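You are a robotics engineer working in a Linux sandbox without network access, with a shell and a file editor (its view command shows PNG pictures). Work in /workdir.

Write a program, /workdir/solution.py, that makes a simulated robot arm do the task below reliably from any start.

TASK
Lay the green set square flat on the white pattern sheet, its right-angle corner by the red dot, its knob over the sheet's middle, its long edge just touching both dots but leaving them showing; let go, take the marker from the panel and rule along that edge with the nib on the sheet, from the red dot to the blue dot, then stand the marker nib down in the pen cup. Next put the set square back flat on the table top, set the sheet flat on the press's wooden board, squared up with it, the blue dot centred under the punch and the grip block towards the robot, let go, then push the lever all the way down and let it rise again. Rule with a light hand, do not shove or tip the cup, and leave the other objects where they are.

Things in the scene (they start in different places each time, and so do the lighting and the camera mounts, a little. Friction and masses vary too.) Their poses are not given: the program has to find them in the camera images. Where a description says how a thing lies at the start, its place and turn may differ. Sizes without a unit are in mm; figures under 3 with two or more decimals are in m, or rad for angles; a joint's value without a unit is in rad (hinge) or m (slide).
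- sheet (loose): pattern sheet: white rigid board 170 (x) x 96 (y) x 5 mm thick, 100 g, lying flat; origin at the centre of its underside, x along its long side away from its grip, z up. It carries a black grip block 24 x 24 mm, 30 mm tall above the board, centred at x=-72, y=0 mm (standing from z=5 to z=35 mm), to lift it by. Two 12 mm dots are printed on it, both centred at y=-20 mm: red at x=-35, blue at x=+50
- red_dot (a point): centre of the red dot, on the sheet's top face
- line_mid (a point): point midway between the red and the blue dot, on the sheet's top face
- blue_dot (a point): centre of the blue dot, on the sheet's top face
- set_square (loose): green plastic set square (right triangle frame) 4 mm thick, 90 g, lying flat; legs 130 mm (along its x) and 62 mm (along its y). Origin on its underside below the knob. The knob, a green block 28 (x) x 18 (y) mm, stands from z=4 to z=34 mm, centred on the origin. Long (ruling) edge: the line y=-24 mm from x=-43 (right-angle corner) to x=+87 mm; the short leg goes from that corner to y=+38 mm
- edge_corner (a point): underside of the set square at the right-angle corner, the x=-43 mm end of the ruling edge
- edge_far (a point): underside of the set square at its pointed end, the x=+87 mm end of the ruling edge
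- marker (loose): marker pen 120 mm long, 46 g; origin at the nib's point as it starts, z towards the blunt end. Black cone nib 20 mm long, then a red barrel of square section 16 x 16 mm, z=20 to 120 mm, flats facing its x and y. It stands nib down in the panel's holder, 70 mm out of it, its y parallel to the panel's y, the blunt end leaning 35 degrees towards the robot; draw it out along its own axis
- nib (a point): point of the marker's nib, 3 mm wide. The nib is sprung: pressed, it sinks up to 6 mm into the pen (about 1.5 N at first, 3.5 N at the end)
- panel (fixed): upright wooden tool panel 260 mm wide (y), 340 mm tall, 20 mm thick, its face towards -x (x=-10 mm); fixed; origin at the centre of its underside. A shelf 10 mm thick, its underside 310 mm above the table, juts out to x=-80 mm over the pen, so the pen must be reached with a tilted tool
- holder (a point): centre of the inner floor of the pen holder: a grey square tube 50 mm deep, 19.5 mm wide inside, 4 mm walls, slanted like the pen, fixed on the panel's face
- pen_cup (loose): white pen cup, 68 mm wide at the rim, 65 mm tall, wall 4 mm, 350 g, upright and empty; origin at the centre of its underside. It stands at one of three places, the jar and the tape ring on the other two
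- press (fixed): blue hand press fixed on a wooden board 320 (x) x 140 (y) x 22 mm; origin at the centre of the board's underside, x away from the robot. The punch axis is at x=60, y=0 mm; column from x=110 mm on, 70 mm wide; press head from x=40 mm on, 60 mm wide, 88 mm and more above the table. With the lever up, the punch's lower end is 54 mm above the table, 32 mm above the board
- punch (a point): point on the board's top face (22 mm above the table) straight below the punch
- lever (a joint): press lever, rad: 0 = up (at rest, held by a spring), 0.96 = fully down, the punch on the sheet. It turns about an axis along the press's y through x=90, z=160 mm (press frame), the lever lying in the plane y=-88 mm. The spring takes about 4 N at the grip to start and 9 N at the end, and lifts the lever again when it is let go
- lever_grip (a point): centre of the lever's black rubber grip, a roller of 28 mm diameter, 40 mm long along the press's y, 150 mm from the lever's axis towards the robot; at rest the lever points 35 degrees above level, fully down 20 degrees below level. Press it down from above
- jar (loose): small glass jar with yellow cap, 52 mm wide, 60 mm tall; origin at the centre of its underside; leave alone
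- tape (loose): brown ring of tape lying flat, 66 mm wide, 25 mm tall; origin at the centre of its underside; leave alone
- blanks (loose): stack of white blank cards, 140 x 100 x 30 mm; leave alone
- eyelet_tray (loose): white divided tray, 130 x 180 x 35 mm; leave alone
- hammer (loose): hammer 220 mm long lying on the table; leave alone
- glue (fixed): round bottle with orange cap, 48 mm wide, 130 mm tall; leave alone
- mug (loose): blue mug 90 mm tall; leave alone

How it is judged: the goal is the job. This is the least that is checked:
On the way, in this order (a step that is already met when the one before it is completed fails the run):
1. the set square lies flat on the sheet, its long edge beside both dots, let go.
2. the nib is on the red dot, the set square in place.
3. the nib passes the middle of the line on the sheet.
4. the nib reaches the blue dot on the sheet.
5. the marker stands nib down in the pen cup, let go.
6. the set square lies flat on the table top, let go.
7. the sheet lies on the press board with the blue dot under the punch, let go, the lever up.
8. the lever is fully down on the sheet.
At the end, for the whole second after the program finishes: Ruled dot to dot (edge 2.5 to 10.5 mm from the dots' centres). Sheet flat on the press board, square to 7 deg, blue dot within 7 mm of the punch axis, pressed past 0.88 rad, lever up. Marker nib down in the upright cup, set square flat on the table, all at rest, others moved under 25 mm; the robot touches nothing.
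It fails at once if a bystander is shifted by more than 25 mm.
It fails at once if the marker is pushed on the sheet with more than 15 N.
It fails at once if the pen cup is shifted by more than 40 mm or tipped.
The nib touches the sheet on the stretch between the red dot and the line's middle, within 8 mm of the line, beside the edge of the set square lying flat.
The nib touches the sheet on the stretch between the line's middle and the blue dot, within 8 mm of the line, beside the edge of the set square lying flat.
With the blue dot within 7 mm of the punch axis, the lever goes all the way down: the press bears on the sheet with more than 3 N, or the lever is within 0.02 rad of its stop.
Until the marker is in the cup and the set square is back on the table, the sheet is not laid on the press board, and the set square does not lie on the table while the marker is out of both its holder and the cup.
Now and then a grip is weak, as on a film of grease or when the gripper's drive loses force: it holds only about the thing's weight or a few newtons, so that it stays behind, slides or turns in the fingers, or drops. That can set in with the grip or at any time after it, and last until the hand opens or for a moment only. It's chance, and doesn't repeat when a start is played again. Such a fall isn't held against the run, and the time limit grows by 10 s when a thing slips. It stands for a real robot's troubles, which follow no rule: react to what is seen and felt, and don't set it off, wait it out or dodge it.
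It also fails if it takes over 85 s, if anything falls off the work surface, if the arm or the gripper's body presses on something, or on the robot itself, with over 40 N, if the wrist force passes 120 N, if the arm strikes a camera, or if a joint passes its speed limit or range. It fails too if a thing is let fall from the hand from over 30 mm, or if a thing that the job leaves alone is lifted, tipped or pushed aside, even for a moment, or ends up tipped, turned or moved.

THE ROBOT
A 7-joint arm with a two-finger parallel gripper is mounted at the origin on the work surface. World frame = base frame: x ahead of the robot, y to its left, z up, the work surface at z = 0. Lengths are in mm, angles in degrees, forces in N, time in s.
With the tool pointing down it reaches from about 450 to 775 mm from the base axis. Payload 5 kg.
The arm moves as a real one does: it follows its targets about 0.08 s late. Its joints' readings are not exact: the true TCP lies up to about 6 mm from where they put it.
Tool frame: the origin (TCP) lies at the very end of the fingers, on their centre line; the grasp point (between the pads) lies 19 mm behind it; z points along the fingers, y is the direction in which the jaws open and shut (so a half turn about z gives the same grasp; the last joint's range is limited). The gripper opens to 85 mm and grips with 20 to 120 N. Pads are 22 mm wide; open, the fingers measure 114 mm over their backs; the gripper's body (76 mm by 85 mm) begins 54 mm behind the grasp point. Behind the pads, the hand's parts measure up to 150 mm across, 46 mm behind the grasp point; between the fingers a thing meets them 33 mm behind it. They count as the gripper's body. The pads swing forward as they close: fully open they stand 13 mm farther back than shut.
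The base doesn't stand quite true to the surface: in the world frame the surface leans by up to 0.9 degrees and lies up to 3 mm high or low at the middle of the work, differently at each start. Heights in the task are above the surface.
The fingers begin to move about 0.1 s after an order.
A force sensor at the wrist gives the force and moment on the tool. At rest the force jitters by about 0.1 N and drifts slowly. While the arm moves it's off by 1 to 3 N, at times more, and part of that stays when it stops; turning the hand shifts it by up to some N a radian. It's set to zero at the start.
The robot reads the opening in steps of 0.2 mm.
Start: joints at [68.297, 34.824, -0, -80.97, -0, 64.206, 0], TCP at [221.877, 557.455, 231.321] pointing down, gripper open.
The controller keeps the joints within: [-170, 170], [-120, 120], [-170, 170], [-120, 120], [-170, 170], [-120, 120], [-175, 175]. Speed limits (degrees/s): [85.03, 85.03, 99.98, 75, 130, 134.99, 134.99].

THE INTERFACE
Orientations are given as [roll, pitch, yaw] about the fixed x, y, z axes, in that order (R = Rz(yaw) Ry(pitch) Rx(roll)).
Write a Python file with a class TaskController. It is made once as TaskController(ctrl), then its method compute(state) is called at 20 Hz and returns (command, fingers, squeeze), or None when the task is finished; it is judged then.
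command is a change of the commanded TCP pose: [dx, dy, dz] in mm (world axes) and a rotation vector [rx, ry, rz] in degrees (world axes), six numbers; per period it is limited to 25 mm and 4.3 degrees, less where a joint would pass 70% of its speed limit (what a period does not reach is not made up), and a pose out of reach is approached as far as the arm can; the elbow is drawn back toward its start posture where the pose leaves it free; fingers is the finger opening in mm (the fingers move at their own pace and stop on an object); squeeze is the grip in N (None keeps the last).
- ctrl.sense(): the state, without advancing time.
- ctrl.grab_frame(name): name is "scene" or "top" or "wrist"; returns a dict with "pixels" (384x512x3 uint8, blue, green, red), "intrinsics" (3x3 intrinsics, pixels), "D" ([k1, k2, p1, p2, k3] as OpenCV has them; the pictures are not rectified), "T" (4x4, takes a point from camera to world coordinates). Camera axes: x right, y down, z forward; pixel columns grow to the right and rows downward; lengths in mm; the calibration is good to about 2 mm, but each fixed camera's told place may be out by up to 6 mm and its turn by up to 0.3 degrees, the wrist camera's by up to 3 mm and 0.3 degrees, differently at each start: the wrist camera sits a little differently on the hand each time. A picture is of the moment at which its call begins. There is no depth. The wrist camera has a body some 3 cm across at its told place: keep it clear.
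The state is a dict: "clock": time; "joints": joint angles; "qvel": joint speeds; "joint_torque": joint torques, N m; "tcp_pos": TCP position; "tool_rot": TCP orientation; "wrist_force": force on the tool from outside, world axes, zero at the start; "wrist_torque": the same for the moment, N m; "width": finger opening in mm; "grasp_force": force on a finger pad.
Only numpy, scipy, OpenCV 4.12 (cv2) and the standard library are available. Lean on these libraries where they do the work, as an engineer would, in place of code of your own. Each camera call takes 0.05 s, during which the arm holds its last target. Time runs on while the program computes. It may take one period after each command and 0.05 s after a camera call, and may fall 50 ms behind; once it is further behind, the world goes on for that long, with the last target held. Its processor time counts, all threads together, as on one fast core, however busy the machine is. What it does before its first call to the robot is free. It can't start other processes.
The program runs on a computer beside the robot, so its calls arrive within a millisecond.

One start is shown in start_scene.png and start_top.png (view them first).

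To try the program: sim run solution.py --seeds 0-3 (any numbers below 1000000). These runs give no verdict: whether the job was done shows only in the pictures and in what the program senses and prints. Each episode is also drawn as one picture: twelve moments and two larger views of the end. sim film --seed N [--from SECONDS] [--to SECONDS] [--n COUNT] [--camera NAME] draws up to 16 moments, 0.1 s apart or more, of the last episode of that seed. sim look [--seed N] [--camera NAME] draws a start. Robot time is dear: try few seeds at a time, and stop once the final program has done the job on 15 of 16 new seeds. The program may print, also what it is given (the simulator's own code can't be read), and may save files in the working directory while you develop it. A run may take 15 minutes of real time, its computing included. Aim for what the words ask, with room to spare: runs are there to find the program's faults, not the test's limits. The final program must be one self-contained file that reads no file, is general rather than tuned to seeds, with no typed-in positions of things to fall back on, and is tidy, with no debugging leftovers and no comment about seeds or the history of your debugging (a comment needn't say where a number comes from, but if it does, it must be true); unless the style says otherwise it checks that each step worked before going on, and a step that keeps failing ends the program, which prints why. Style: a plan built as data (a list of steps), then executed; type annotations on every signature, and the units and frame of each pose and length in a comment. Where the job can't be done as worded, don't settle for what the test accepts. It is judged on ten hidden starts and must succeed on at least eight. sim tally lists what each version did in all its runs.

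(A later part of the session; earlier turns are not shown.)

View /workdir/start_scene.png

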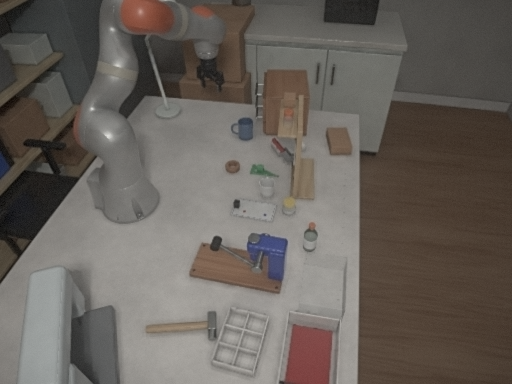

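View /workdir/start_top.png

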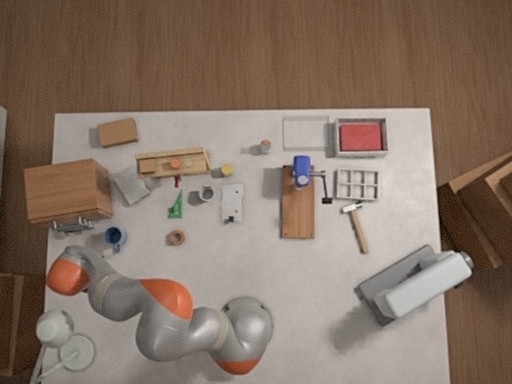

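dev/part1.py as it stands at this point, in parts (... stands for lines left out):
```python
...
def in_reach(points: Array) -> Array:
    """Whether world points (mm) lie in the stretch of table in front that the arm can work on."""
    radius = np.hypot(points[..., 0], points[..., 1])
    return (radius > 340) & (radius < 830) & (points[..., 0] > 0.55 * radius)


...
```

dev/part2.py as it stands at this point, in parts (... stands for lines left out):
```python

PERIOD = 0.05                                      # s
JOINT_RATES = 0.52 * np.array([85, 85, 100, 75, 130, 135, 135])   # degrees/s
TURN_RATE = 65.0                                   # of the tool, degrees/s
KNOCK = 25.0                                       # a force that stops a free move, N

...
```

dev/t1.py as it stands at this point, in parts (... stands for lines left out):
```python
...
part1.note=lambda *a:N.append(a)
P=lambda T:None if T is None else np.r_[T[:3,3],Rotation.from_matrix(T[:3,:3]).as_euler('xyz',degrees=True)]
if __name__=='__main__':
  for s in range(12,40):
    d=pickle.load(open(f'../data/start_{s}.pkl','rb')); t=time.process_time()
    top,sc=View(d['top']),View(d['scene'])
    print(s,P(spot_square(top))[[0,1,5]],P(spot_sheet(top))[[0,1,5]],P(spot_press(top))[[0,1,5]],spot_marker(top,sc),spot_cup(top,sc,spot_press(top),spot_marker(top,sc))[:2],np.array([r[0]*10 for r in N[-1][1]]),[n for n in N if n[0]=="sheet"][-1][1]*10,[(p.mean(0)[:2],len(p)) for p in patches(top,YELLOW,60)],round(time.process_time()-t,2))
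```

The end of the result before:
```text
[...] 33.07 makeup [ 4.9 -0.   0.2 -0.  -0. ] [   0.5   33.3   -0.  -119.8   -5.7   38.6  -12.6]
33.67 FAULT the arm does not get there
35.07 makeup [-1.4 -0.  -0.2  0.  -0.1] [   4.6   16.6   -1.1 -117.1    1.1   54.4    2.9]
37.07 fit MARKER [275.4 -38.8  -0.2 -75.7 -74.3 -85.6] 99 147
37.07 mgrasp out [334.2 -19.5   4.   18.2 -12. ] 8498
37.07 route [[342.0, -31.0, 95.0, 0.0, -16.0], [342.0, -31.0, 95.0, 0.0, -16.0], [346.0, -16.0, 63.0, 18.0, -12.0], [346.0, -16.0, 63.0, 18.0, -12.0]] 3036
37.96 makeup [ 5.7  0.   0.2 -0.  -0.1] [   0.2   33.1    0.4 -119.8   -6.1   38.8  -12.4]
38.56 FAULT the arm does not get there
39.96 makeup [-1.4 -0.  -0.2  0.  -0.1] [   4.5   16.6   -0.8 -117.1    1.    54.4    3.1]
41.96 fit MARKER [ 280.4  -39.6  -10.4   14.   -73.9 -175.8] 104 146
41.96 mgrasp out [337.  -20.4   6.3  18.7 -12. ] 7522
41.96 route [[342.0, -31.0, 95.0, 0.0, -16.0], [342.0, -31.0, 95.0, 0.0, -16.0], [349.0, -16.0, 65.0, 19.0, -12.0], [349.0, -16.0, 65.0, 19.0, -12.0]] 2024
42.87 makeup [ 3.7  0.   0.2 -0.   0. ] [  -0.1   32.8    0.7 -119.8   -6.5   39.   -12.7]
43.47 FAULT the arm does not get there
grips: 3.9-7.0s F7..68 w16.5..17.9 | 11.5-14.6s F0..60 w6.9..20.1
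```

```bash
cd /workdir/dev; python3 tr.py 20 20 20.9 2; echo;  python3 tr.py 20 27.5 30.6 3; echo; python3 tr.py 20 37.5 40.6 3; python3 -c "
import pickle,numpy as np
L=pickle.load(open('../data/run_3.pkl','rb'))
print([(round(s[0]['clock'],2),s[0]['wrist_force'].round()) for s in L['states'] if np.linalg.norm(s[0]['wrist_force'])>25])"; python3 tr.py 3 5.6 7.1 2; python3 show.py 3 15 18; cp ../pics/a.png ../pics/b.png;  python3 show.py 20 15 50
```

View /workdir/pics/a.png

View /workdir/pics/b.png

```text
20.02 [506.  276.4  48.7] 47.5 [ 1.4 -0.5  1.5] w44.0 g0.0
20.12 [508.8 273.5  46.2] 43.4 [ 0.9 -0.8  1.1] w44.0 g0.0
20.22 [513.8 268.   41.3] 37.4 [ 1.5 -0.8  0.6] w44.0 g0.0
20.32 [519.9 261.2  35.4] 31.5 [0.7 0.  1.7] w44.0 g0.0
20.42 [526.  254.5  29.5] 25.6 [-0.7 -0.3  0.5] w44.0 g0.0
20.52 [531.7 248.4  24.3] 21.4 [-0.3  4.5 25.9] w44.0 g1.3
20.62 [528.8 250.6  26.8] 31.5 [ 0.7 -1.5  0.5] w44.0 g0.0
20.72 [521.8 259.1  33.5] 37.4 [ 1.3 -1.7 -0.1] w44.0 g0.0
20.82 [515.6 265.9  39.5] 43.4 [ 1.5 -0.6 -0.3] w44.0 g0.0

27.53 [531.6 248.3  23.9] 21.2 [ 1.3 -1.5  0.4] w44.0 g0.0
27.68 [535.8 243.7  19.7] 19.4 [ 1.7 -0.8  0.8] w44.0 g0.0
27.83 [536.2 243.5  19. ] 18.4 [ 1.3 -0.4  1. ] w44.0 g0.0
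27.98 [536.2 243.5  17.5] 16.9 [ 1.5 -0.9  0.7] w44.0 g0.0
28.13 [536.2 243.5  16.1] 15.4 [ 2.1 -1.4  1.6] w44.0 g0.0
28.28 [536.2 243.5  14.6] 14.0 [ 2. -1.  1.] w44.0 g0.0
28.43 [536.2 243.5  13.1] 12.5 [ 1.6 -0.5  1.2] w44.0 g0.0
28.58 [536.2 243.5  11.7] 11.0 [ 1.9 -1.2  1. ] w44.0 g0.0
28.73 [536.2 243.5  10.2] 9.6 [ 1.6 -0.9  1.6] w44.0 g0.0
28.88 [536.2 243.5   8.7] 8.1 [ 1.5 -1.   1. ] w44.0 g0.0
29.03 [536.2 243.5   7.3] 6.6 [ 1.1 -0.8  1.1] w44.0 g0.0
29.18 [536.2 243.5   5.8] 5.1 [ 1.3 -0.4  1. ] w44.0 g0.0
29.33 [536.2 243.5   4.3] 3.7 [ 0.6 -0.7  4.8] w44.0 g2.0
29.48 [536.2 243.5   5. ] 5.9 [ 1.5 -1.   0.6] w44.0 g0.0
29.63 [536.2 243.5   7.3] 8.3 [ 1.3 -1.4  0.5] w44.0 g0.0
29.78 [536.2 243.5   8.4] 8.3 [ 1.4 -1.1  1.2] w44.0 g0.0
29.93 [536.2 243.5   8.4] 8.3 [ 1.5 -1.2  1. ] w30.8 g0.0
30.08 [536.2 243.5   8.5] 8.3 [ 0.5 -1.   4.1] w14.3 g60.7
30.23 [536.2 243.5   8.6] 9.7 [ 1.1 -1.2 -0.2] w14.3 g60.4
30.38 [536.1 243.4  15.6] 22.1 [ 1.8 -1.3  1.2] w16.0 g2.7
30.53 [536.1 243.5  33.8] 42.7 [ 0.9 -0.8  0.2] w5.0 g0.0

37.51 [528.2 251.8  25.9] 22.5 [ 1.8 -0.9  0. ] w44.0 g0.0
37.66 [534.3 245.2  20. ] 18.8 [ 2.3 -1.9 -0.6] w44.0 g0.0
37.81 [535.4 244.   18.8] 18.4 [ 1.4 -0.7  1.3] w44.0 g0.0
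37.96 [535.4 244.1  17.5] 16.9 [ 0.9 -0.7  1. ] w44.0 g0.0
38.11 [535.4 244.1  16.1] 15.4 [ 1.8 -0.7  1.1] w44.0 g0.0
38.26 [535.4 244.1  14.6] 13.9 [ 1.8 -0.7  1.1] w44.0 g0.0
38.41 [535.4 244.1  13.1] 12.5 [ 1.5 -0.8  0.7] w44.0 g0.0
38.56 [535.4 244.1  11.6] 11.0 [ 1.4 -0.9  0.8] w44.0 g0.0
38.71 [535.4 244.1  10.2] 9.5 [ 1.2 -1.3  0.8] w44.0 g0.0
38.86 [535.4 244.1   8.7] 8.1 [ 1.2 -1.3  1. ] w44.0 g0.0
39.01 [535.4 244.1   7.3] 6.6 [ 1.4 -1.3  0.6] w44.0 g0.0
39.16 [535.4 244.1   5.8] 5.1 [ 0.8 -1.5  1.3] w44.0 g0.0
39.31 [535.4 244.2   4.3] 3.7 [ 0.5 -0.9  6. ] w44.0 g2.7
39.46 [535.4 244.1   4.9] 5.9 [ 1.  -1.5  0.6] w44.0 g0.0
39.61 [535.4 244.2   7.3] 8.3 [ 0.9 -0.8  0.8] w44.0 g0.0
39.76 [535.4 244.2   8.3] 8.3 [ 1.  -0.8  0.6] w44.0 g0.0
39.91 [535.4 244.2   8.3] 8.3 [ 1.2 -0.7  0.6] w30.8 g0.0
40.06 [535.5 244.1   8.5] 8.3 [ 0.4 -0.4  3.7] w14.3 g60.7
40.21 [535.5 244.1   8.6] 9.7 [ 1.1 -0.7 -0.6] w14.3 g60.5
40.36 [535.3 244.1  15.6] 22.1 [ 1.6 -1.1 -1.2] w14.3 g60.5
40.51 [535.4 244.1  33.7] 42.7 [ 1.  -1.2 -0.5] w14.3 g60.5
[(6.87, array([-23.,  -5., 101.])), (6.92, array([-25.,  -5.,  97.])), (6.97, array([-26.,  -5., 102.])), (7.02, array([-24.,  -5.,  85.])), (7.07, array([-13.,  -3.,  35.])), (7.12, array([-11.,  -3.,  31.]))]
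5.62 [447.8  85.   83.8] 75.2 [ 0.1 -2.8 -1.6] w16.9 g48.8
5.72 [447.3  83.6  73.7] 72.0 [-0.2  0.2 -2.8] w16.9 g48.8
5.92 [447.7  83.5  71.8] 71.3 [-2.   0.5 -1.3] w16.9 g48.8
6.02 [453.3  79.8  70.1] 68.0 [-2.3  0.3 -1.5] w16.9 g48.8
6.12 [465.6  71.4  66.6] 64.0 [ 0.7 -1.6 -0.9] w16.9 g48.8
6.22 [476.9  63.4  63.2] 62.0 [ 0.6 -1.9 -2. ] w16.9 g48.8
6.32 [480.7  60.6  62. ] 62.0 [ 0.6 -0.9 -1.7] w16.9 g48.9
6.42 [481.   60.6  60.8] 58.1 [ 0.4 -0.3 -0.5] w17.7 g9.7
6.52 [481.1  60.6  55.1] 49.1 [-0.6 -0.9 -0.7] w16.5 g55.1
6.62 [481.1  60.6  44.5] 36.3 [ 0.5  0.  -0.2] w16.5 g55.1
6.72 [480.9  60.6  33. ] 27.3 [-0.  -0.1 -2.6] w16.5 g55.1
6.82 [480.8  60.6  25.8] 23.4 [-1.7 -0.7  1.2] w16.5 g55.7
6.92 [480.8  60.5  24.8] 23.4 [-24.8  -5.3  97.2] w16.5 g67.7
7.02 [480.8  60.5  24.9] 24.7 [-23.7  -5.4  85.4] w16.5 g66.4
```

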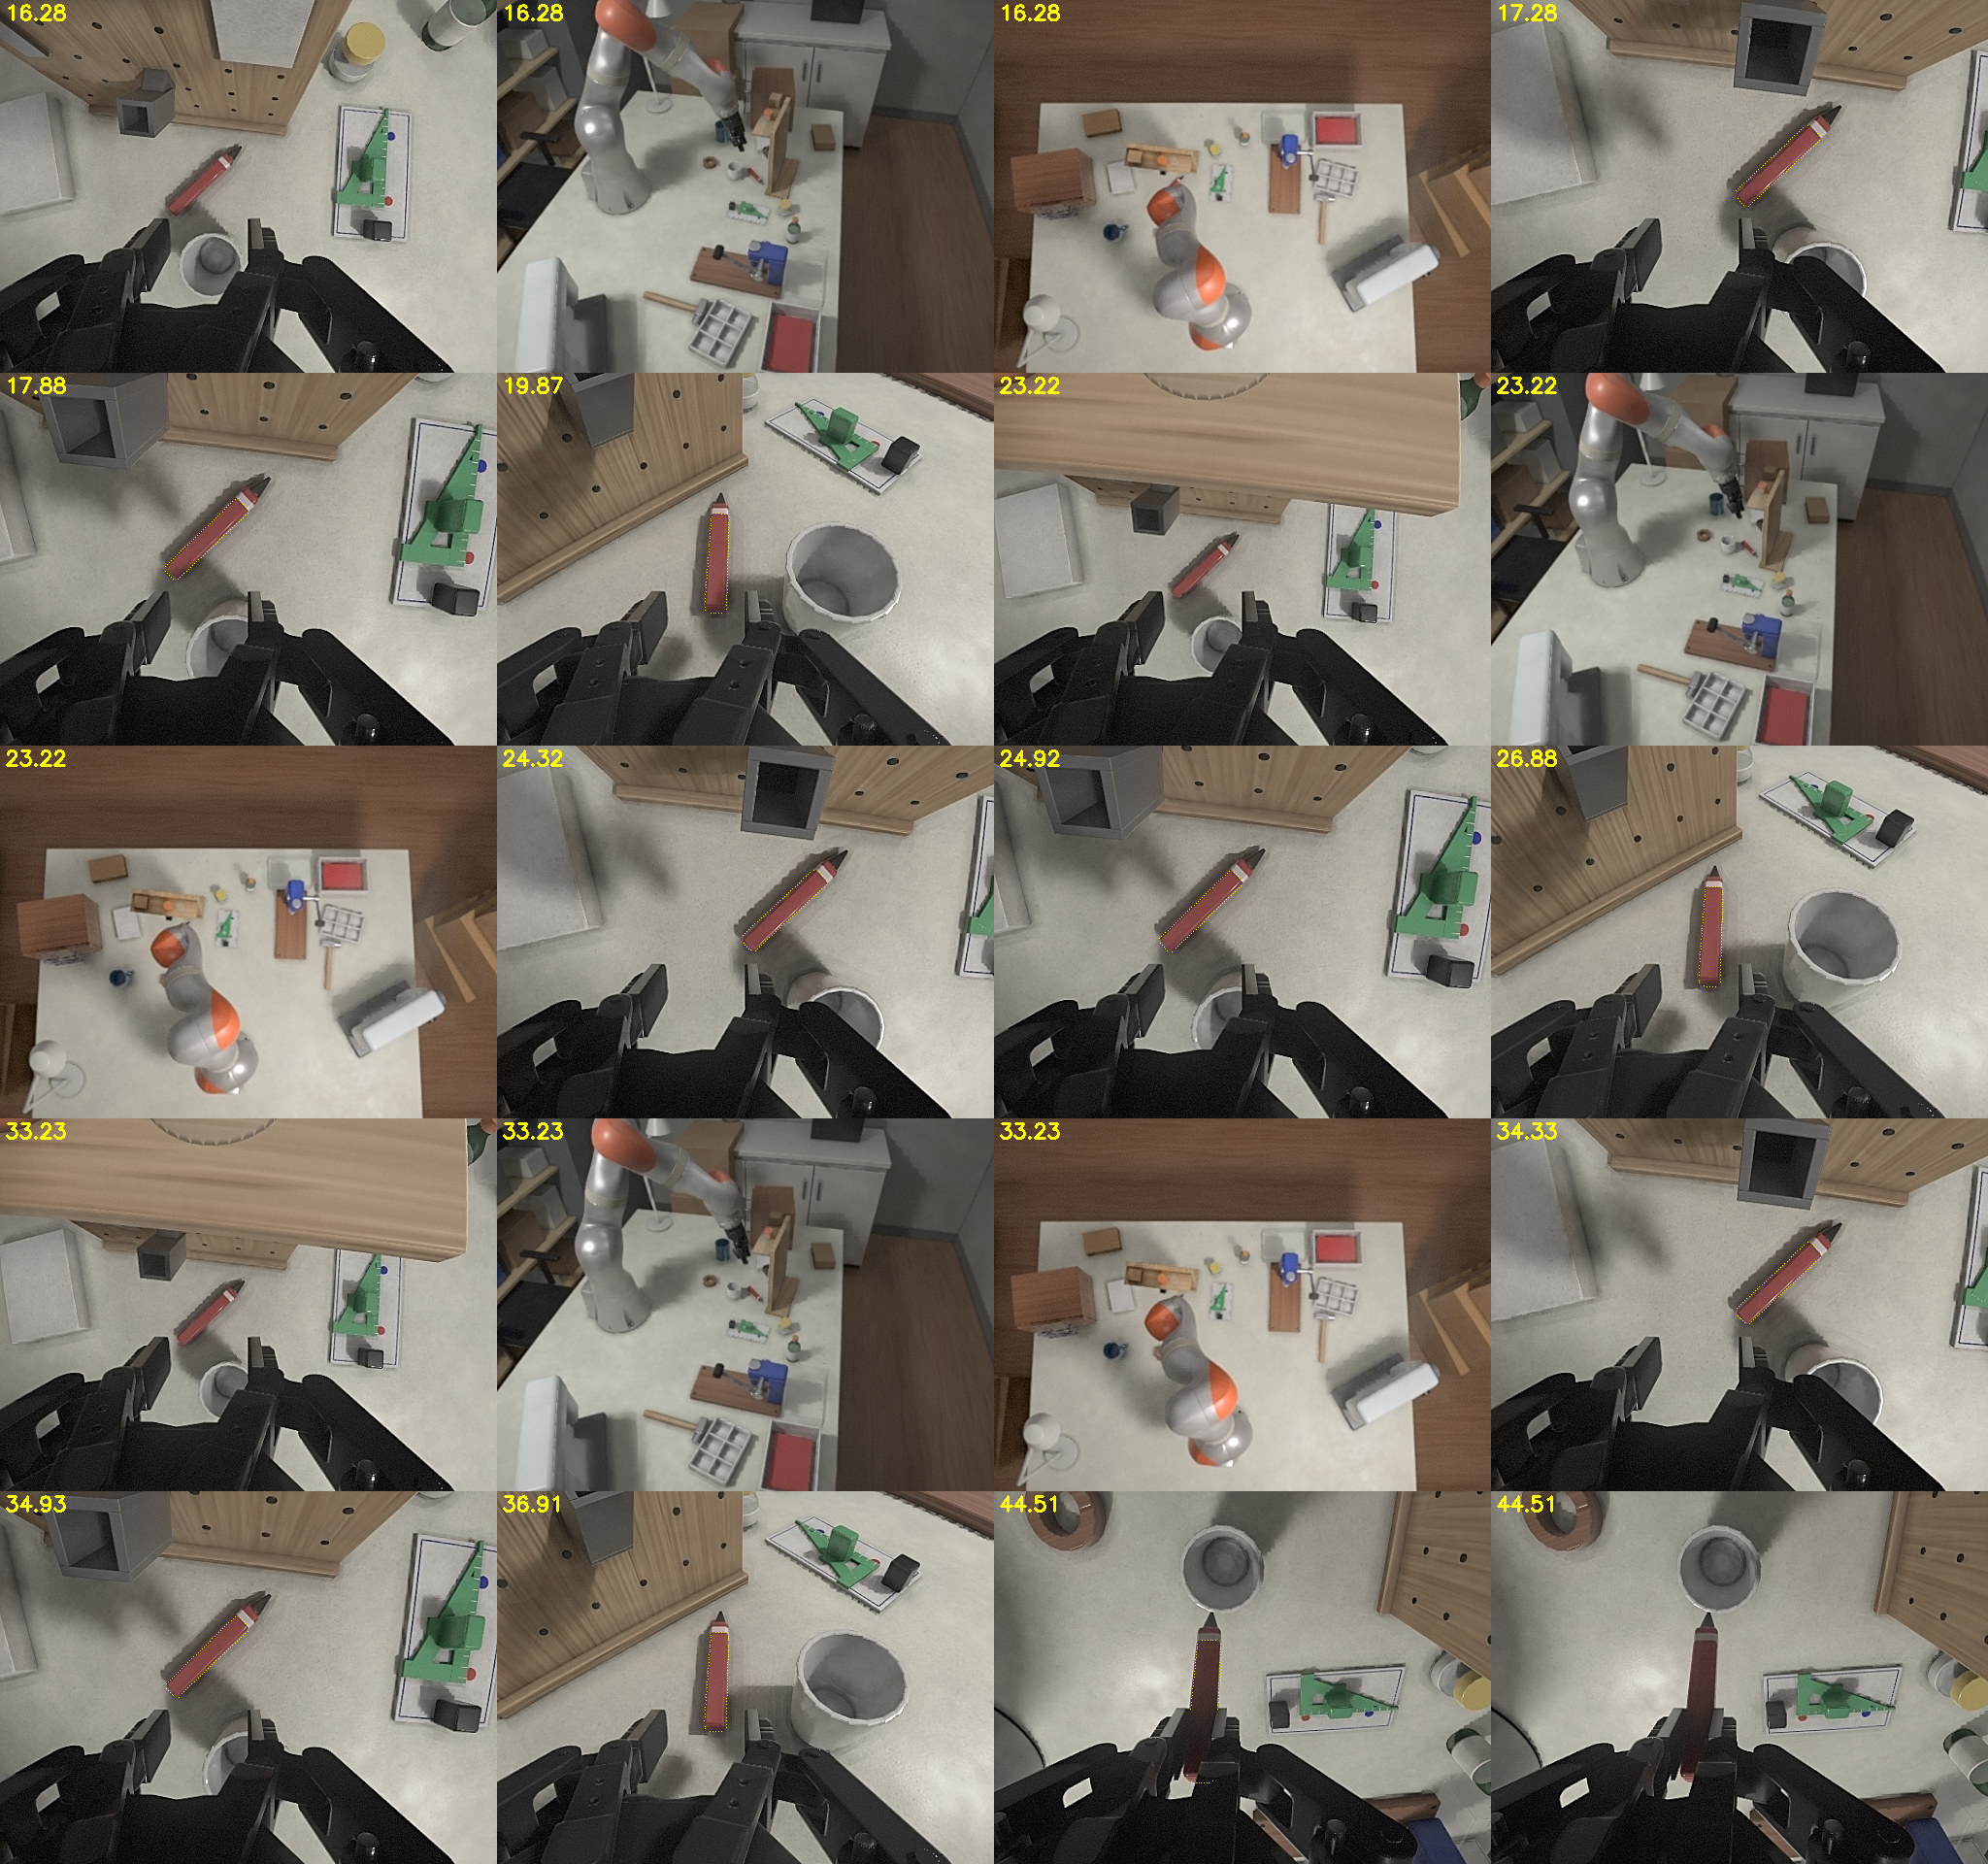

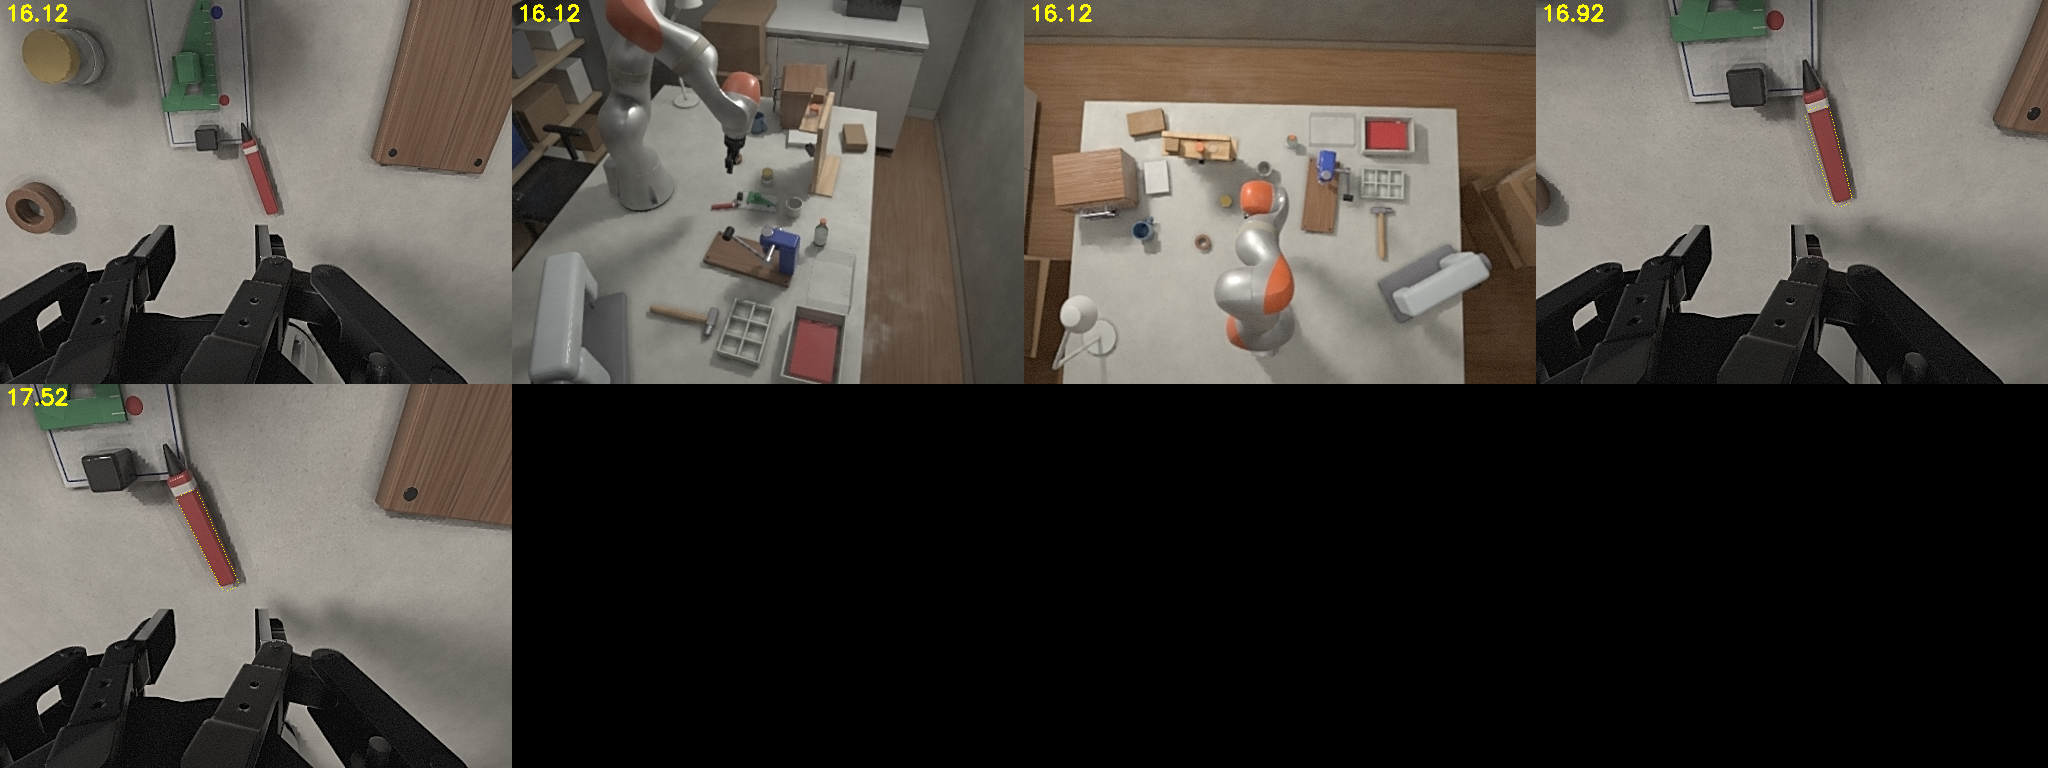

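```bash
cd /workdir/dev; python3 - <<'E'
from ed import *
sub('part1.py',"(radius > 340)","(radius > 260)")
p='part2.py'
sub(p,"TURN_RATE = 65.0","TURN_RATE = 78.0")
meth(p,'move','''
    def move(self, *waypoints: Hand, speed: float = 330, knock: float = KNOCK, wary: bool = False) -> Action:
        """Through waypoints at up to a speed (mm/s); backs off from what pushes back by a force (N).

        A wary move stops as soon as the pads' force jumps.  Returns whether it got to its end.
        """
        hands = np.pad(trajectory([self.target, *waypoints], speed), ((0, 2), (0, 0)), "edge")
        before, pads, passed, progress = self.force, self.state["grasp_force"], [self.target] * 3, 0.0
        while progress < len(hands) - 1:
            progress += self.pace(hands[int(progress)], hands[int(progress) + 1])
            yield from self.step(np.array([np.interp(progress, range(len(hands)), column) for column in hands.T]))
            if np.linalg.norm(self.force - before) > knock and np.linalg.norm(self.force) > knock:
                for earlier in passed[-3:-10:-1]:
                    yield from self.step(earlier)
                raise Fault("the hand ran into something")
            if wary and abs(self.state["grasp_force"] - pads) > 0.3 * self.squeeze:
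                yield from self.rest(3)
                return False
            passed.append(self.target)
        return True
''')
p='part3.py'
sub(p,"18, 50, np","18, 28, np"); sub(p,"24, 70, np","24, 32, np"); sub(p,"16, 60, np","16, 50, np")
meth(p,'check_held','''
    def check_seated(self) -> None:
        """The held thing sits about as it was gripped."""
        self.see_held()
        pads, change = HANDLES[self.held].pads, within(self.as_gripped, self.in_hand)
        slide, turn = abs(apply(change, pads)[2] - pads[2]), abs(pitch_of(change))
        note("held", self.held, apply(change, pads) - pads, round(pitch_of(change), 1), self.in_hand[:3, 3])  #DEV
        if slide > 10 or turn > (12 if self.held == "marker" else 4):
            raise Fault(f"the {self.held} has slid {slide:.0f} mm and turned {turn:.0f} degrees in the fingers")
''' + '''
    def check_held(self) -> None:
        """The held thing is seated, and the fingers press as they should."""
        self.check_seated()
        if self.arm.state["grasp_force"] < 0.45 * self.arm.squeeze:
            raise Fault(f"the grip on the {self.held} has gone weak")
''')
meth(p,'set_down','''
    def lower(self, aim: Callable[[], Hand], *heights: float) -> Action:
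        """Bring the held thing down through heights (mm) above an aim, measuring it anew if the grip falters."""
        while not (yield from self.arm.move(*(raised(aim(), up) for up in heights), speed=130, knock=8, wary=True)):
            note("falter")  #DEV
            self.check_seated()
''' + '''
    def set_down(self, goal: Pose, anchor: Sequence[float] = (0, 0, 0)) -> Action:
        """Lower the held thing until it bears on something at a goal, let go and draw back."""
        yield from self.lower(lambda: self.hand_for(goal, anchor), 5)
        hand = raised(self.arm.target, -5)
        yield from self.arm.feel_down(13, 9, 3)   # in a weak grip it lands unfelt, sliding up the fingers
        note("touch", self.arm.target - hand)  #DEV
        yield from self.let_go()
        yield from self.arm.move(backed(hand, APPROACH))
''')
meth(p,'put_down_as_it_hangs','''
    def put_down_as_it_hangs(self) -> Action:
        """Lower the badly held set square onto the nearest place fit for it, or the sheet where it is."""
        if self.held == "set square":
            hang = 25.0   # how far it hangs lower than as gripped, mm
            with suppress(Fault):
                self.see_held()
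                hang = -apply(within(self.as_gripped, self.in_hand), HANDLES[self.held].bulk[:, :3])[:, 2].min()
            self.in_hand = self.as_gripped
            places = (self.at["set square"], self.at["sheet"] @ SQUARE_ON_SHEET, self.free_place())
            hand = min(map(self.hand_for, places), key=lambda trial: np.linalg.norm(trial - self.arm.target))
            yield from self.travel(backed(raised(hand, max(hang, 0)), APPROACH))
            yield from self.arm.move(raised(hand, max(hang, 0) + 6), speed=120)
            yield from self.arm.feel_down(max(hang, 0) + 12, 12, 9)
        else:
            over_board = within(self.at["press"], self.held_pose())[1, 3] < 70
            floor = self.at["press"][2, 3] + 22 if over_board else self.at["sheet"][2, 3]
            yield from self.arm.feel_down(max(apply(self.held_pose(), (GRIP_X, 0, 0))[2] - floor, 0) + 5, 15, 9)
''')
meth(p,'recover','''
    def recover(self) -> Action:
        """After a fault: get clear with an empty hand, or with the marker if it is out and still held."""
        name, self.grip_sound = self.held, False
        yield from self.arm.rest(3)
        if name is not None and self.arm.grip_width is None:
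            if np.linalg.norm(within(self.at[name], self.held_pose())[:3, 3]) > 60:   # else it stayed behind
                self.at[name] = self.held_pose()
                self.astray.add(name)
            self.held = None
        elif name == "marker" and self.marker_place == "out":
            yield from self.arm.move(raised(self.arm.target, max(0, 55 - self.held_pose()[2, 3])), speed=120)
            return
        elif name in ("set square", "sheet"):
            yield from self.put_down_as_it_hangs()
            self.astray.add(name)
        yield from self.let_go()
        yield from self.arm.move(backed(self.arm.target, 40))
''')
sub(p,'''        square = fit([view], SQUARE, self.at["set square"], ROUGH)
        self.at["home"] = self.at["set square"] = self.at["set square"] if square is None else square
''','''        square = fit([view], SQUARE, self.at["set square"], ROUGH, share=0.4)
        if square is not None:   # the top camera is out by about as much for everything
            error = pose(square[:3, 3] - self.at["set square"][:3, 3])
            self.at.update({"set square": square, "sheet": error @ self.at["sheet"], "press": error @ self.at["press"]})
            self.rims = [apply(error, rim) for rim in self.rims]
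            self.others = [other._replace(centre=error @ other.centre) for other in self.others]
        self.at["home"] = self.at["set square"]
''')
sub(p,'''        self.check_held()
        self.see_sheet(self.look(), ROUGH)
        hand = self.hand_for(level(self.at["sheet"]) @ SQUARE_ON_SHEET, (10, -24, 0))
        yield from self.arm.move(raised(hand, self.arm.target[2] - hand[2] - 10))
        yield from self.set_down(hand)''','''        self.check_seated()
        self.see_sheet(self.look(), ROUGH)
        goal = level(self.at["sheet"]) @ SQUARE_ON_SHEET
        yield from self.travel(raised(self.hand_for(goal), 45))
        yield from self.set_down(goal, anchor=(10, -24, 0))''')
sub(p,'''        self.check_held()
        yield from self.set_down(self.hand_for(place))''','''        self.check_seated()
        yield from self.set_down(place)''')
sub(p,'''            self.check_held()
        hand = self.hand_for(goal, BLUE_DOT)
        yield from self.arm.move(raised(hand, 10), speed=120, knock=12)
        yield from self.set_down(hand)''','''            self.check_seated()
        yield from self.set_down(goal, anchor=BLUE_DOT)''')
sub(p,'''            way = route(self.arm.target, self.hand_for(stop), self.balls(), self.obstacles("low things"), rise=False)
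            yield from self.arm.move(*way, speed=160, knock=12)
            yield from self.arm.make_up()
            self.check_seated()''','''            arrived = False
            while not arrived:
                way = route(self.arm.target, self.hand_for(stop), self.balls(), self.obstacles("low things"), rise=False)
                arrived = yield from self.arm.move(*way, speed=160, knock=12, wary=True)
                yield from self.arm.make_up()
                self.check_seated()''')
sub(p,'''        hand = hands[np.argmin(cost(hands) + np.minimum(*map(cost, regrips)) + 300 * covered.sum(1))]
        note("handy", hand)  #DEV
        yield from self.travel(raised(hand, APPROACH))
        yield from self.set_down(raised(hand, 4))''','''        choice = int(np.argmin(cost(hands) + cost(regrips) + 300 * covered.sum(1)))
        note("handy", hands[choice], regrips[choice])  #DEV
        yield from self.travel(raised(hands[choice], 45))
        yield from self.set_down(places[choice])''')
sub(p,'''            for way in (1, -1):
                lying = pose(point, wrap(yaw + 90 - 90 * way), -90 * way) @ pose((0, 0, -88))
                if (lying @ np.linalg.inv(self.in_hand))[2, 2] < 0:
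                    options.append((lying, self.hand_for(lying), hand_at(point, yaw, 44), hand_at(point, wrap(yaw + 180), -44)))
        places, hands, *regrips = (''','''            lying = pose(point, yaw, -90 * way) @ pose((0, 0, -88))
            options.append((lying, self.hand_for(lying), hand_at(point, heading(-lying[:, 2]), 46)))
        places, hands, regrips = (''')
sub(p,'home, options = self.at["home"][:3, 3], []','home, way, options = self.at["home"][:3, 3], np.sign(self.marker_skew()), []')
meth(p,'find_marker','''
    def find_marker(self) -> Action:
        """Look for the marker, which may be in the cup or lying anywhere."""
        def barrels(view: View) -> list[Array]:
            return [patch for patch in patches(view, FAINT_RED, 10) if 35 < np.linalg.norm(np.ptp(patch, axis=0)) < 170]

        def darkness_at(z: float) -> float:
            across = apply(marker, [(0, -13, z), (0, 0, z), (0, 13, z)])
            greys = np.array([read(view.grey, view.project(across)) for view in views])
            return float(np.nansum(greys[:, [0, 2]].min(1) - greys[:, 1]))

        if self.marker_place == "cup":
            middle = self.rims[0] + (0, 0, 10)
        else:
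            found = (barrels((yield from self.overlook("marker")))
                     or barrels(self.look("scene")) or barrels(self.look("top")))
            if not found:
                raise Fault("the marker is not in sight")
            middle = found[0].mean(0)
        views = yield from self.two_views(middle, 85)
        self.marker_place, middle, centre = "out", spot_marker(*views, -20), (0, 0, 75)
        slants = [pose(middle, yaw, -lean) @ pose(np.negative(centre))
                  for yaw in range(-180, 180, 12) for lean in ((90,) if middle[2] < 24 else (14, 24, 34, 45, 60, 75, 90))]
        slack = Slack((8, 8, 8), (8, 4, 2), centre)
        marker = needed(fit(views, MARKER, best_overlap(views, MARKER, slants), slack, share=0.35), "the marker")
        if lean_of(marker) > 55 and darkness_at(134) + darkness_at(140) > darkness_at(16) + darkness_at(10):
            marker = needed(fit(views, MARKER, turned(marker, centre, 180), slack, share=0.35), "the marker")
        self.at["marker"] = marker
        if np.linalg.norm(marker[:2, 3] - self.rims[0][:2]) < 40 and lean_of(marker) < 55:
            self.marker_place = "cup"
''')
sub(p,"(-35, side, height)","(-45, side, height)")
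sub(p,"np.arange(0, 61, 4)","np.arange(0, 85, 4)")
sub(p,'''            seen = fit(views, MARKER, self.at["marker"], Slack((2, 2, 2), (1, 1, 1), pads), 0.35)
            self.at["marker"] = needed(seen, "the marker")
''','''            self.astray.add("marker")
            seen = fit(views, MARKER, self.at["marker"], Slack((2, 4, 4), (3, 1, 1), pads), share=0.45)
            self.at["marker"] = needed(seen, "the marker")
            self.astray.discard("marker")
''')
sub(p,"pads), 0.4)","pads), share=0.4)")
sub(p,'''        self.marker_place = "out"
        seen = needed(fit(views, HOLSTERED, self.at["marker"], Slack((4, 4, 4), (0.1, 1, 0.1), pads), share=0.4), "the marker")
        self.marker_place = "holder"
''','''        seen = fit(views, HOLSTERED, self.at["marker"], Slack((4, 4, 4), (0.1, 1, 0.1), pads), share=0.35)
        if seen is None and "untouched marker" in self.at:
            self.marker_place = "out"
            self.astray.add("marker")
        seen = needed(seen, "the marker")
''')
sub(p,'''MARKER_ON_PANEL
        else:
            yield from self.find_marker()''','''MARKER_ON_PANEL
        elif "marker" in self.astray or lean_of(self.at["marker"]) < 55:
            yield from self.find_marker()''')
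sub(p,'''raised(hand, 14), speed=120, knock=12)
            yield from self.arm.feel_down(24, 10, 3)''','''raised(hand, 12), speed=120, knock=12)
            yield from self.arm.feel_down(22, 14, 3)''')
sub(p,"-15 < self.marker_skew() < 30","-15 < self.marker_skew() < 50")
meth(p,'nib_on','''
    def nib_on(self, point: Array) -> Hand:
        """The hand with the nib on a point (mm, sheet frame), the marker leaning along the line if it must."""
        sheet, leans = level(self.at["sheet"]), np.arange(-21, 34, 3)
        ends = [np.array([self.hand_for(sheet @ pose(dot, pitch=lean)) for lean in leans])
                for dot in (RED_DOT - (25, 0, 0), BLUE_DOT)]
        lack = sum(crowding(hands, self.balls(), self.obstacles("low things")) for hands in ends)
        cost = lack + 0.3 * leans ** 2 + 0.1 * ends[0][:, 4] ** 2
        return self.hand_for(sheet @ pose(point, pitch=leans[cost.argmin()]))
''')
sub(p,"hand[:3] += tool_axes(hand)[:, 0] * self.in_hand[0, 3]","hand[:2] += tool_axes(hand)[:2, 0] * self.in_hand[0, 3]")
sub(p,'''        start, end = (self.nib_on(point) for point in apply(square, line))
        yield from arm.move(raised(start, 42), raised(start, 9), speed=120, knock=7)
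''','''        first, last = apply(square, line)
        yield from self.lower(lambda: self.nib_on(first), 42, 8)
        start, end = self.nib_on(first), self.nib_on(last)
''')
sub('t1.py','spot_marker(top,sc),spot_cup(top,sc,spot_press(top),spot_marker(top,sc))[:2]','spot_marker(top,sc,90),spot_cup(top,sc,spot_press(top),spot_marker(top,sc,90))[0][:2]')
sub('t1.py','range(12,40)','range(40)')
E
python3 t1.py | cut -c1-150; export Q='FAULT|falter|gaps|nib|sink|lever|punch|route|makeup|rim|cuppose|mgrasp|handy|fit MARKER|held marker'; ./inj.sh 20 bring 0.1; ./inj.sh 3 bring 1.0
```

```text
0 [558.1 283.2  -4.8] [529.7 -56.8   6. ] [ 515.7 -242.     6.1] [605.7 245.1 196.3] [355. 285.] [10.5  6.8  6.   7.   5. ] [3.1 8.4] [(array([484.7, 
1 [476.2 281.5  22.2] [517.1  24.9  -8. ] [ 588.  -247.     3.4] [597.6 316.7 161.4] [435. 155.] [12.8  4.4  6.5  5.8  6.3] [1.1 8.4] [(array([663.6, 
2 [465.6 326.3   8.8] [547.5 -71.1   0. ] [ 552.  -290.4    6.5] [611.5 257.7 185.9] [675.  30.] [13.4  7.8  9.   4.3  7.5] [3.4 8.4] [(array([540.4, 
3 [481.  287.3   8.9] [481.   39.8   2. ] [ 529.3 -241.6   -5.7] [618.  267.6 184.7] [640.  10.] [17.1  8.8  6.1  5.9  4.9] [4.1 6.2] [(array([491.4, 
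4 [451.4 348.6 -18.7] [550.3  -7.4   8. ] [ 586.1 -276.1   -6. ] [587.6 302.5 183.8] [675.  65.] [14.2  6.6  4.5  6.3  6.3] [3.3 8.4] [(array([342.9, 
5 [435.1 353.4   2.9] [508.3 -57.9   8. ] [ 583.5 -260.7   -3.2] [561.  297.8 186.2] [375. 265.] [11.5  6.7  7.7  7.2  6.2] [1.3 8.4] [(array([666.4, 
6 [511.7 322.4  -7.9] [472.3 -35.9 -10. ] [ 536.6 -249.1    6.4] [598.2 220.2 175.9] [645.   0.] [15.3  6.4  7.   4.4  3.1] [6.5 8.4] [(array([528.8, 
7 [524.9 303.5   3. ] [554.7 -13.   -2. ] [ 529.6 -201.6   -3.4] [611.1 242.5 183.4] [695. -10.] [13.6  7.1  5.4  7.2  7.6] [1.5 8.4] [(array([527.4, 
8 [481.  318.4  -1.8] [487.8 -73.4   6. ] [ 540.4 -278.5    3.3] [577.  257.6 167.4] [355. 220.] [14.   5.2  7.7  4.6  3.7] [3.6 8.4] [(array([493.4, 
9 [481.7 280.9  -8. ] [472.8 -14.3   4. ] [ 552.9 -289.5    3.1] [610.2 238.  184.9] [635. -15.] [15.2  9.5  5.9  4.1  4. ] [2.1 8.4] [(array([347.6, 
10 [452.  260.6  -8.2] [537.6 -48.9  10. ] [ 589.5 -287.2   -5.1] [595.  252.8 178.1] [345. 285.] [13.3  3.9  5.4  5.4  5.6] [0.7 8.1] [(array([503.6,
11 [459.  283.8   7.8] [548.5  32.5 -12. ] [ 580.9 -265.    -6.6] [553.4 271.5 171.3] [690. -25.] [13.8  5.   7.   4.9  4.8] [4.4 8.4] [(array([356.8,
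12 [451.8 273.1  -1.5] [554.9  31.6  -6. ] [ 534.6 -195.1   -5.2] [562.  261.3 164.9] [555. 165.] [11.6  7.   4.5  4.7  5.2] [1.9 8.4] [(array([317.3,
13 [482.7 329.3   3.7] [544.1 -67.4   4. ] [ 596.6 -255.5   -3.3] [590.4 292.  183.3] [305. 340.] [13.1  8.9  8.2  6.9  5.6] [1.4 8.4] [(array([712.1,
14 [415.9 282.6   3.8] [570.9 -19.4  -8. ] [ 544.4 -255.3    2.2] [581.4 288.2 181.6] [715.  40.] [13.2  7.6  6.6  5.6  9.7] [2.7 8.4] [(array([309. ,
15 [535.3 315.3  -4.5] [561.8 -55.6 -14. ] [ 574.6 -252.2   -6.8] [608.4 239.4 173.5] [525. 165.] [13.1  7.7  5.4  5.2  4.6] [1.1 8.4] [(array([665.9,
16 [499.4 307.9  -4.1] [516.2 -30.2 -12. ] [ 553.8 -295.3   -2.2] [590.7 272.  183.6] [685.  -5.] [14.9  9.6  3.9  4.8  6.9] [1.1 8.4] [(array([327.9,
17 [450.9 339.6 -15.6] [502.2 -81.8   8. ] [ 578.6 -284.6   -1.9] [545.5 253.7 169.7] [705.   0.] [11.   7.7  4.7  7.3  6.1] [0.9 8.4] [(array([331.6,
18 [430.1 317.2  20.3] [468.4 -54.1   0. ] [ 549.5 -266.9    6.2] [562.9 326.1 166.6] [515. 225.] [9.3 4.5 6.  7.5 5.3] [4.4 8.4] [(array([307.4, 321.
19 [511.5 302.1   3.1] [547.8   6.3   4. ] [ 515.7 -231.2   -6.5] [567.  269.7 181. ] [520. 105.] [13.7  5.8  7.8  4.5  5.7] [3.1 8.4] [(array([691.1,
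20 [436.2 287.1 -10.6] [564.5  -7.   -6. ] [ 583.5 -295.8   -2.5] [566.4 250.1 173.5] [455. 195.] [13.3 11.2  4.8  3.3  5.1] [4.4 8.4] [(array([707.9,
21 [552.3 332.2   4.9] [532.6   4.5   8. ] [ 590.7 -261.2   -5.6] [641.8 274.3 181.2] [520. 150.] [10.5  9.7  7.6  3.8  4.7] [1.  8.4] [(array([688.8,
22 [505.8 246.8   3.1] [488.8 -18.4  -2. ] [ 544.3 -273.9   -2.6] [614.9 224.3 176.5] [665. -50.] [14.5  6.5  6.2  8.3  4.8] [1.8 8.4] [(array([484.2,
23 [465.  251.9   6.1] [496.9 -39.5 -16. ] [ 531.  -240.9   -6.3] [582.4 272.1 184.5] [510. 105.] [14.8  6.6  7.3  7.2  7.8] [2.4 8.4] [(array([689.4,
24 [423.5 334.4   0.4] [512.3  13.6   8. ] [ 559.5 -258.2    3.6] [558.2 279.9 169.6] [315. 295.] [14.1  5.9  8.7  8.1  4. ] [2.3 6.3] [(array([488.6,
25 [434.8 341.6 -12.7] [537.2 -41.1  -6. ] [ 508.4 -291.    -4.6] [605.5 244.6 163.8] [710.  15.] [14.9  5.2  6.2  5.9  2.9] [2.2 8.4] [(array([518. ,
26 [519.7 301.  -23.4] [488.5 -37.4  -8. ] [ 536.1 -230.2    2.3] [579.6 331.6 169.8] [635.   5.] [14.3  3.1  4.1  4.4  3.1] [1.8 8.4] [(array([539.9,
27 [528.5 344.5  17.9] [478.8  27.2 -10. ] [ 543.8 -244.    -2.3] [590.3 330.7 188.2] [540. 200.] [15.3  6.1  4.5  8.9  5.7] [3.2 8.4] [(array([308. ,
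28 [412.4 316.6  19.8] [535.  41.  12.] [ 582.1 -247.5   -6.7] [536.7 273.6 174.9] [305. 315.] [11.7  6.3  5.2  6.8  4.7] [1.  8.4] [] 0.3
29 [400.4 314.8 -13.7] [459.5   1.9   2. ] [ 506.8 -225.5   -3. ] [579.8 263.5 156.8] [650.  55.] [16.9  5.7  6.7  6.4  5.3] [4.5 8.4] [(array([293. ,
30 [516.5 353.7  -0.9] [500.8 -30.2  -4. ] [ 531.1 -269.9    0.9] [611.2 303.1 164.8] [310. 320.] [9.6 8.4 5.  5.  6.9] [1.2 8.4] [(array([514.6, 157.
31 [482.2 244.7 -25.6] [509.1  -9.5  -4. ] [ 601.7 -294.4   -0.8] [562.  262.5 189.2] [490. 135.] [15.3  6.1  7.2  4.7  4.3] [1.3 8.4] [(array([393.2,
32 [428.8 256.6 -11.6] [495.1 -24.7  10. ] [ 524.  -286.7    4.8] [578.7 264.3 168.7] [630.  80.] [12.6  9.2  4.1  9.2  3.2] [0.4 8.4] [(array([313.1,
33 [518.5 313.   -8. ] [475.1 -18.1 -14. ] [ 552.9 -231.    -3.5] [604.1 231.6 174.6] [370. 265.] [8.9 7.  6.6 4.4 3.7] [3.8 8.4] [(array([496.9, 162.
34 [551.6 292.4  -4.5] [478.4   9.4   8. ] [ 530.2 -219.8    1.3] [608.6 252.9 183. ] [405. 265.] [10.9  7.5  6.2  4.3  4.4] [1.7 8.4] [(array([706.8,
35 [434.1 249.5   0.8] [526.8  24.6 -16. ] [ 521.2 -237.7    6. ] [569.4 247.4 165.5] [300. 325.] [10.1  6.3  6.2  5.2  4. ] [1.1 8.4] [(array([482.9,
36 [412.  279.7  -7.7] [517.6 -35.5 -10. ] [ 518.8 -264.4   -0.5] [572.9 284.8 177.1] [445. 125.] [13.9  6.8  6.3 10.7  4.7] [2.  8.4] [(array([669.7,
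37 [496.1 329.4 -25.5] [487.4  -3.    2. ] [ 536.7 -283.3    2.9] [586.9 244.8 158.1] [635. -30.] [13.   6.2  5.6  5.   5.1] [4.1 8.4] [(array([482.2,
38 [449.5 267.1 -17.9] [488.7 -34.3  -6. ] [ 512.3 -282.9    1.2] [571.9 258.8 163. ] [525. 140.] [12.3  8.7  4.8  5.1  7.4] [2.4 8.4] [(array([330.1,
39 [449.9 255.4 -11.3] [480.3 -40.1  -6. ] [ 591.4 -303.1    1.8] [593.2 275.5 184. ] [690. -10.] [14.6  5.5  7.4  6.1  5.6] [1.9 8.4] [(array([323.7,
seed 20: ran (83.53 s, 0.38 s of it while the program computed)
  peaks (forces smoothed over 0.04 s; joint_speed as a share of its limit): {'wrist_N': 31.89, 'joint_speed': 0.63}
  printed:
    15.5 s, bring the marker to the sheet: it slipped out of the fingers
    Done.
    gaps cam (21, 53.0, (40, 133, 5)) body (4, 20.8, (0, 0, 65.0))
seed 20 drawn, picture: /workdir/pics/film_63_20.png
9.47 gaps [6.7 6.6] [ 0.3 10.7  5.3]
9.47 mgrasp holder [564.4 259.7 180.6  -6.8  36. ] 16
13.77 held marker [-0.4 -0.   1.2] 0.2 [-0.7  0.  86.8]
14.87 held marker [-0.7 -0.1  0.6] 0.6 [-1.8  0.1 87.4]
15.47 FAULT it slipped out of the fingers
18.62 fit MARKER [613.3 197.9   9.5  95.3 -86.8 -94.5] 121 162
18.62 mgrasp out [525.3 196.8   9.1   0.7  16. ] 1044
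18.62 route [[493.0, 183.0, 95.0, 0.0, 10.0], [493.0, 183.0, 95.0, 0.0, 10.0], [509.0, 197.0, 95.0, 1.0, 16.0], [509.0, 197.0, 67.0, 1.0, 16.0]] 108
19.17 fit MARKER [614.1 198.1   5.8  86.7 -86.9 -86. ] 85 85
22.32 handy [462.8 353.7  19.5   0.   16.2] [462.7 353.7  13.3  -0.   46. ]
26.42 mgrasp out [462.7 353.6   5.9  -0.   48. ] 274
26.42 route [[447.0, 354.0, 72.0, 0.0, 16.0], [447.0, 354.0, 72.0, 0.0, 16.0], [418.0, 354.0, 46.0, -0.0, 48.0], [418.0, 354.0, 46.0, -0.0, 48.0]] 40
27.77 fit MARKER [551.6 353.5   0.4  67.6 -88.  -67.6] 73 75
31.12 cuppose [447.  225.5  91.  -60.  -15.2] 9 204
31.12 route [[464.0, 353.0, 60.0, 0.0, 48.0], [464.0, 353.0, 60.0, 0.0, 48.0], [427.0, 260.0, 174.0, -60.0, -15.0], [427.0, 260.0, 174.0, -60.0, -15.0]] 45
32.72 rim 0.87 [-10.5   0.    0. ]
37.97 fit MARKER [455.6 190.4   5.2   3.7 -32.6 -70.2] 96 119
37.97 mgrasp cup [434.3 233.   79.1 -63.4  32.8] 39
39.67 fit MARKER [456.  191.3   4.8   5.2 -33.2 -70.7] 39 43
41.42 held marker [-0.6 -0.1 -1. ] -0.3 [-0.1  0.1 89.1]
42.72 held marker [-0.6 -0.1 -3.6] 0.3 [-1.1  0.1 91.6]
45.07 held marker [-0.2 -0.   1.2] 2.8 [-5.3  0.  86.7]
45.07 gaps [6.8 6.6] [ 0.1 10.7  5.1]
47.42 sink -2.7
51.62 nib [2.7 2.5 2.5 2.5] 3.6
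52.12 cuppose [437.7 207.6  96.2   0.   11.4] 0 11
53.52 rim 0.78 [-1.5  0.   0. ]
74.97 punch [60.   0.  28.6] -0.0
82.17 lever -0.4 [-13.1   2.1  26.9] 8.7
grips: 4.0-8.0s F27..28 w17.4..17.4 | 13.3-15.5s F0..52 w6.9..20.1 | 21.7-25.6s F49..49 w13.9..13.9 | 30.5-35.0s F50..50 w14.6..14.6 | 41.0-55.8s F52..52 w15.1..15.1 | 59.4-64.0s F28..29 w17.4..17.4 | 69.4-73.6s F31..35 w23.4..23.4
seed 3: ran (71.1 s, 0.25 s of it while the program computed)
  peaks (forces smoothed over 0.04 s; joint_speed as a share of its limit): {'wrist_N': 29.77, 'joint_speed': 0.67}
  printed:
    15.1 s, bring the marker to the sheet: it slipped out of the fingers
    Done.
    gaps cam (23, 61.4, (60, 35, 52)) body (8, 20.9, (84, 20, 14))
seed 3 drawn, picture: /workdir/pics/film_64_3.png
8.68 gaps [6.5 6.5] [-0.3 10.5  4.9]
8.68 mgrasp holder [618.2 282.6 181.8  -2.6  36. ] 14
12.47 held marker [-0.5 -0.   1.3] 0.5 [-1.4  0.  86.7]
13.57 held marker [-0.4 -0.   1.4] 0.6 [-1.5  0.  86.6]
15.07 FAULT it slipped out of the fingers
17.82 fit MARKER [ 418.3 -123.8    3.1  -75.1  -85.2  -31.3] 155 169
17.82 fit MARKER [ 461.    20.4    6.8 -105.3   84.8  148.4] 156 168
17.82 mgrasp out [436.1 -64.    4.7  73.6  48. ] 321
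17.82 route [[394.0, -67.0, 95.0, 0.0, -8.0], [394.0, -67.0, 205.0, 0.0, -8.0], [423.0, -107.0, 205.0, 74.0, 48.0], [423.0, -107.0, 45.0, 74.0, 48.0]] 23720
21.13 makeup [22.4 -6.8  8.8  0.  -0.8] [ -50.1   53.1   13.1 -102.1   39.3   55.4 -145.5]
21.88 fit MARKER [462.4  22.    5.7 -99.1  84.9 154.6] 68 74
25.28 held marker [ 0.3 -0.   3. ] -2.3 [58.5  0.  61.4]
28.53 held marker [0.5 0.  3.6] -2.7 [58.7 -0.1 60.3]
28.53 gaps [6.3 6.5] [ 0.4 10.4  5.1]
31.23 sink -4.5
35.43 nib [2.1 1.9 2.3 2.7] 2.8
35.93 cuppose [619.   21.1  89.2  -0.  -19.5] 0 19
36.53 rim 0.84 [ 0.  -1.5  0. ]
41.88 makeup [ 1.2 -0.   0.1  0.  -0. ] [   6.7   36.9    0.6 -107.    -0.6   36.2    4.3]
62.45 punch [60.   0.2 29. ] 0.1
69.75 lever -1.6 [-13.3   2.6  24.5] 10.1
grips: 3.9-7.5s F27..28 w17.4..17.4 | 12.0-15.1s F0..52 w6.9..20.1 | 24.6-38.8s F50..50 w14.6..14.6 | 43.7-47.5s F28..29 w17.4..17.4 | 53.0-57.0s F31..32 w23.4..23.4 | 59.3-61.1s F31..33 w23.4..23.4
```

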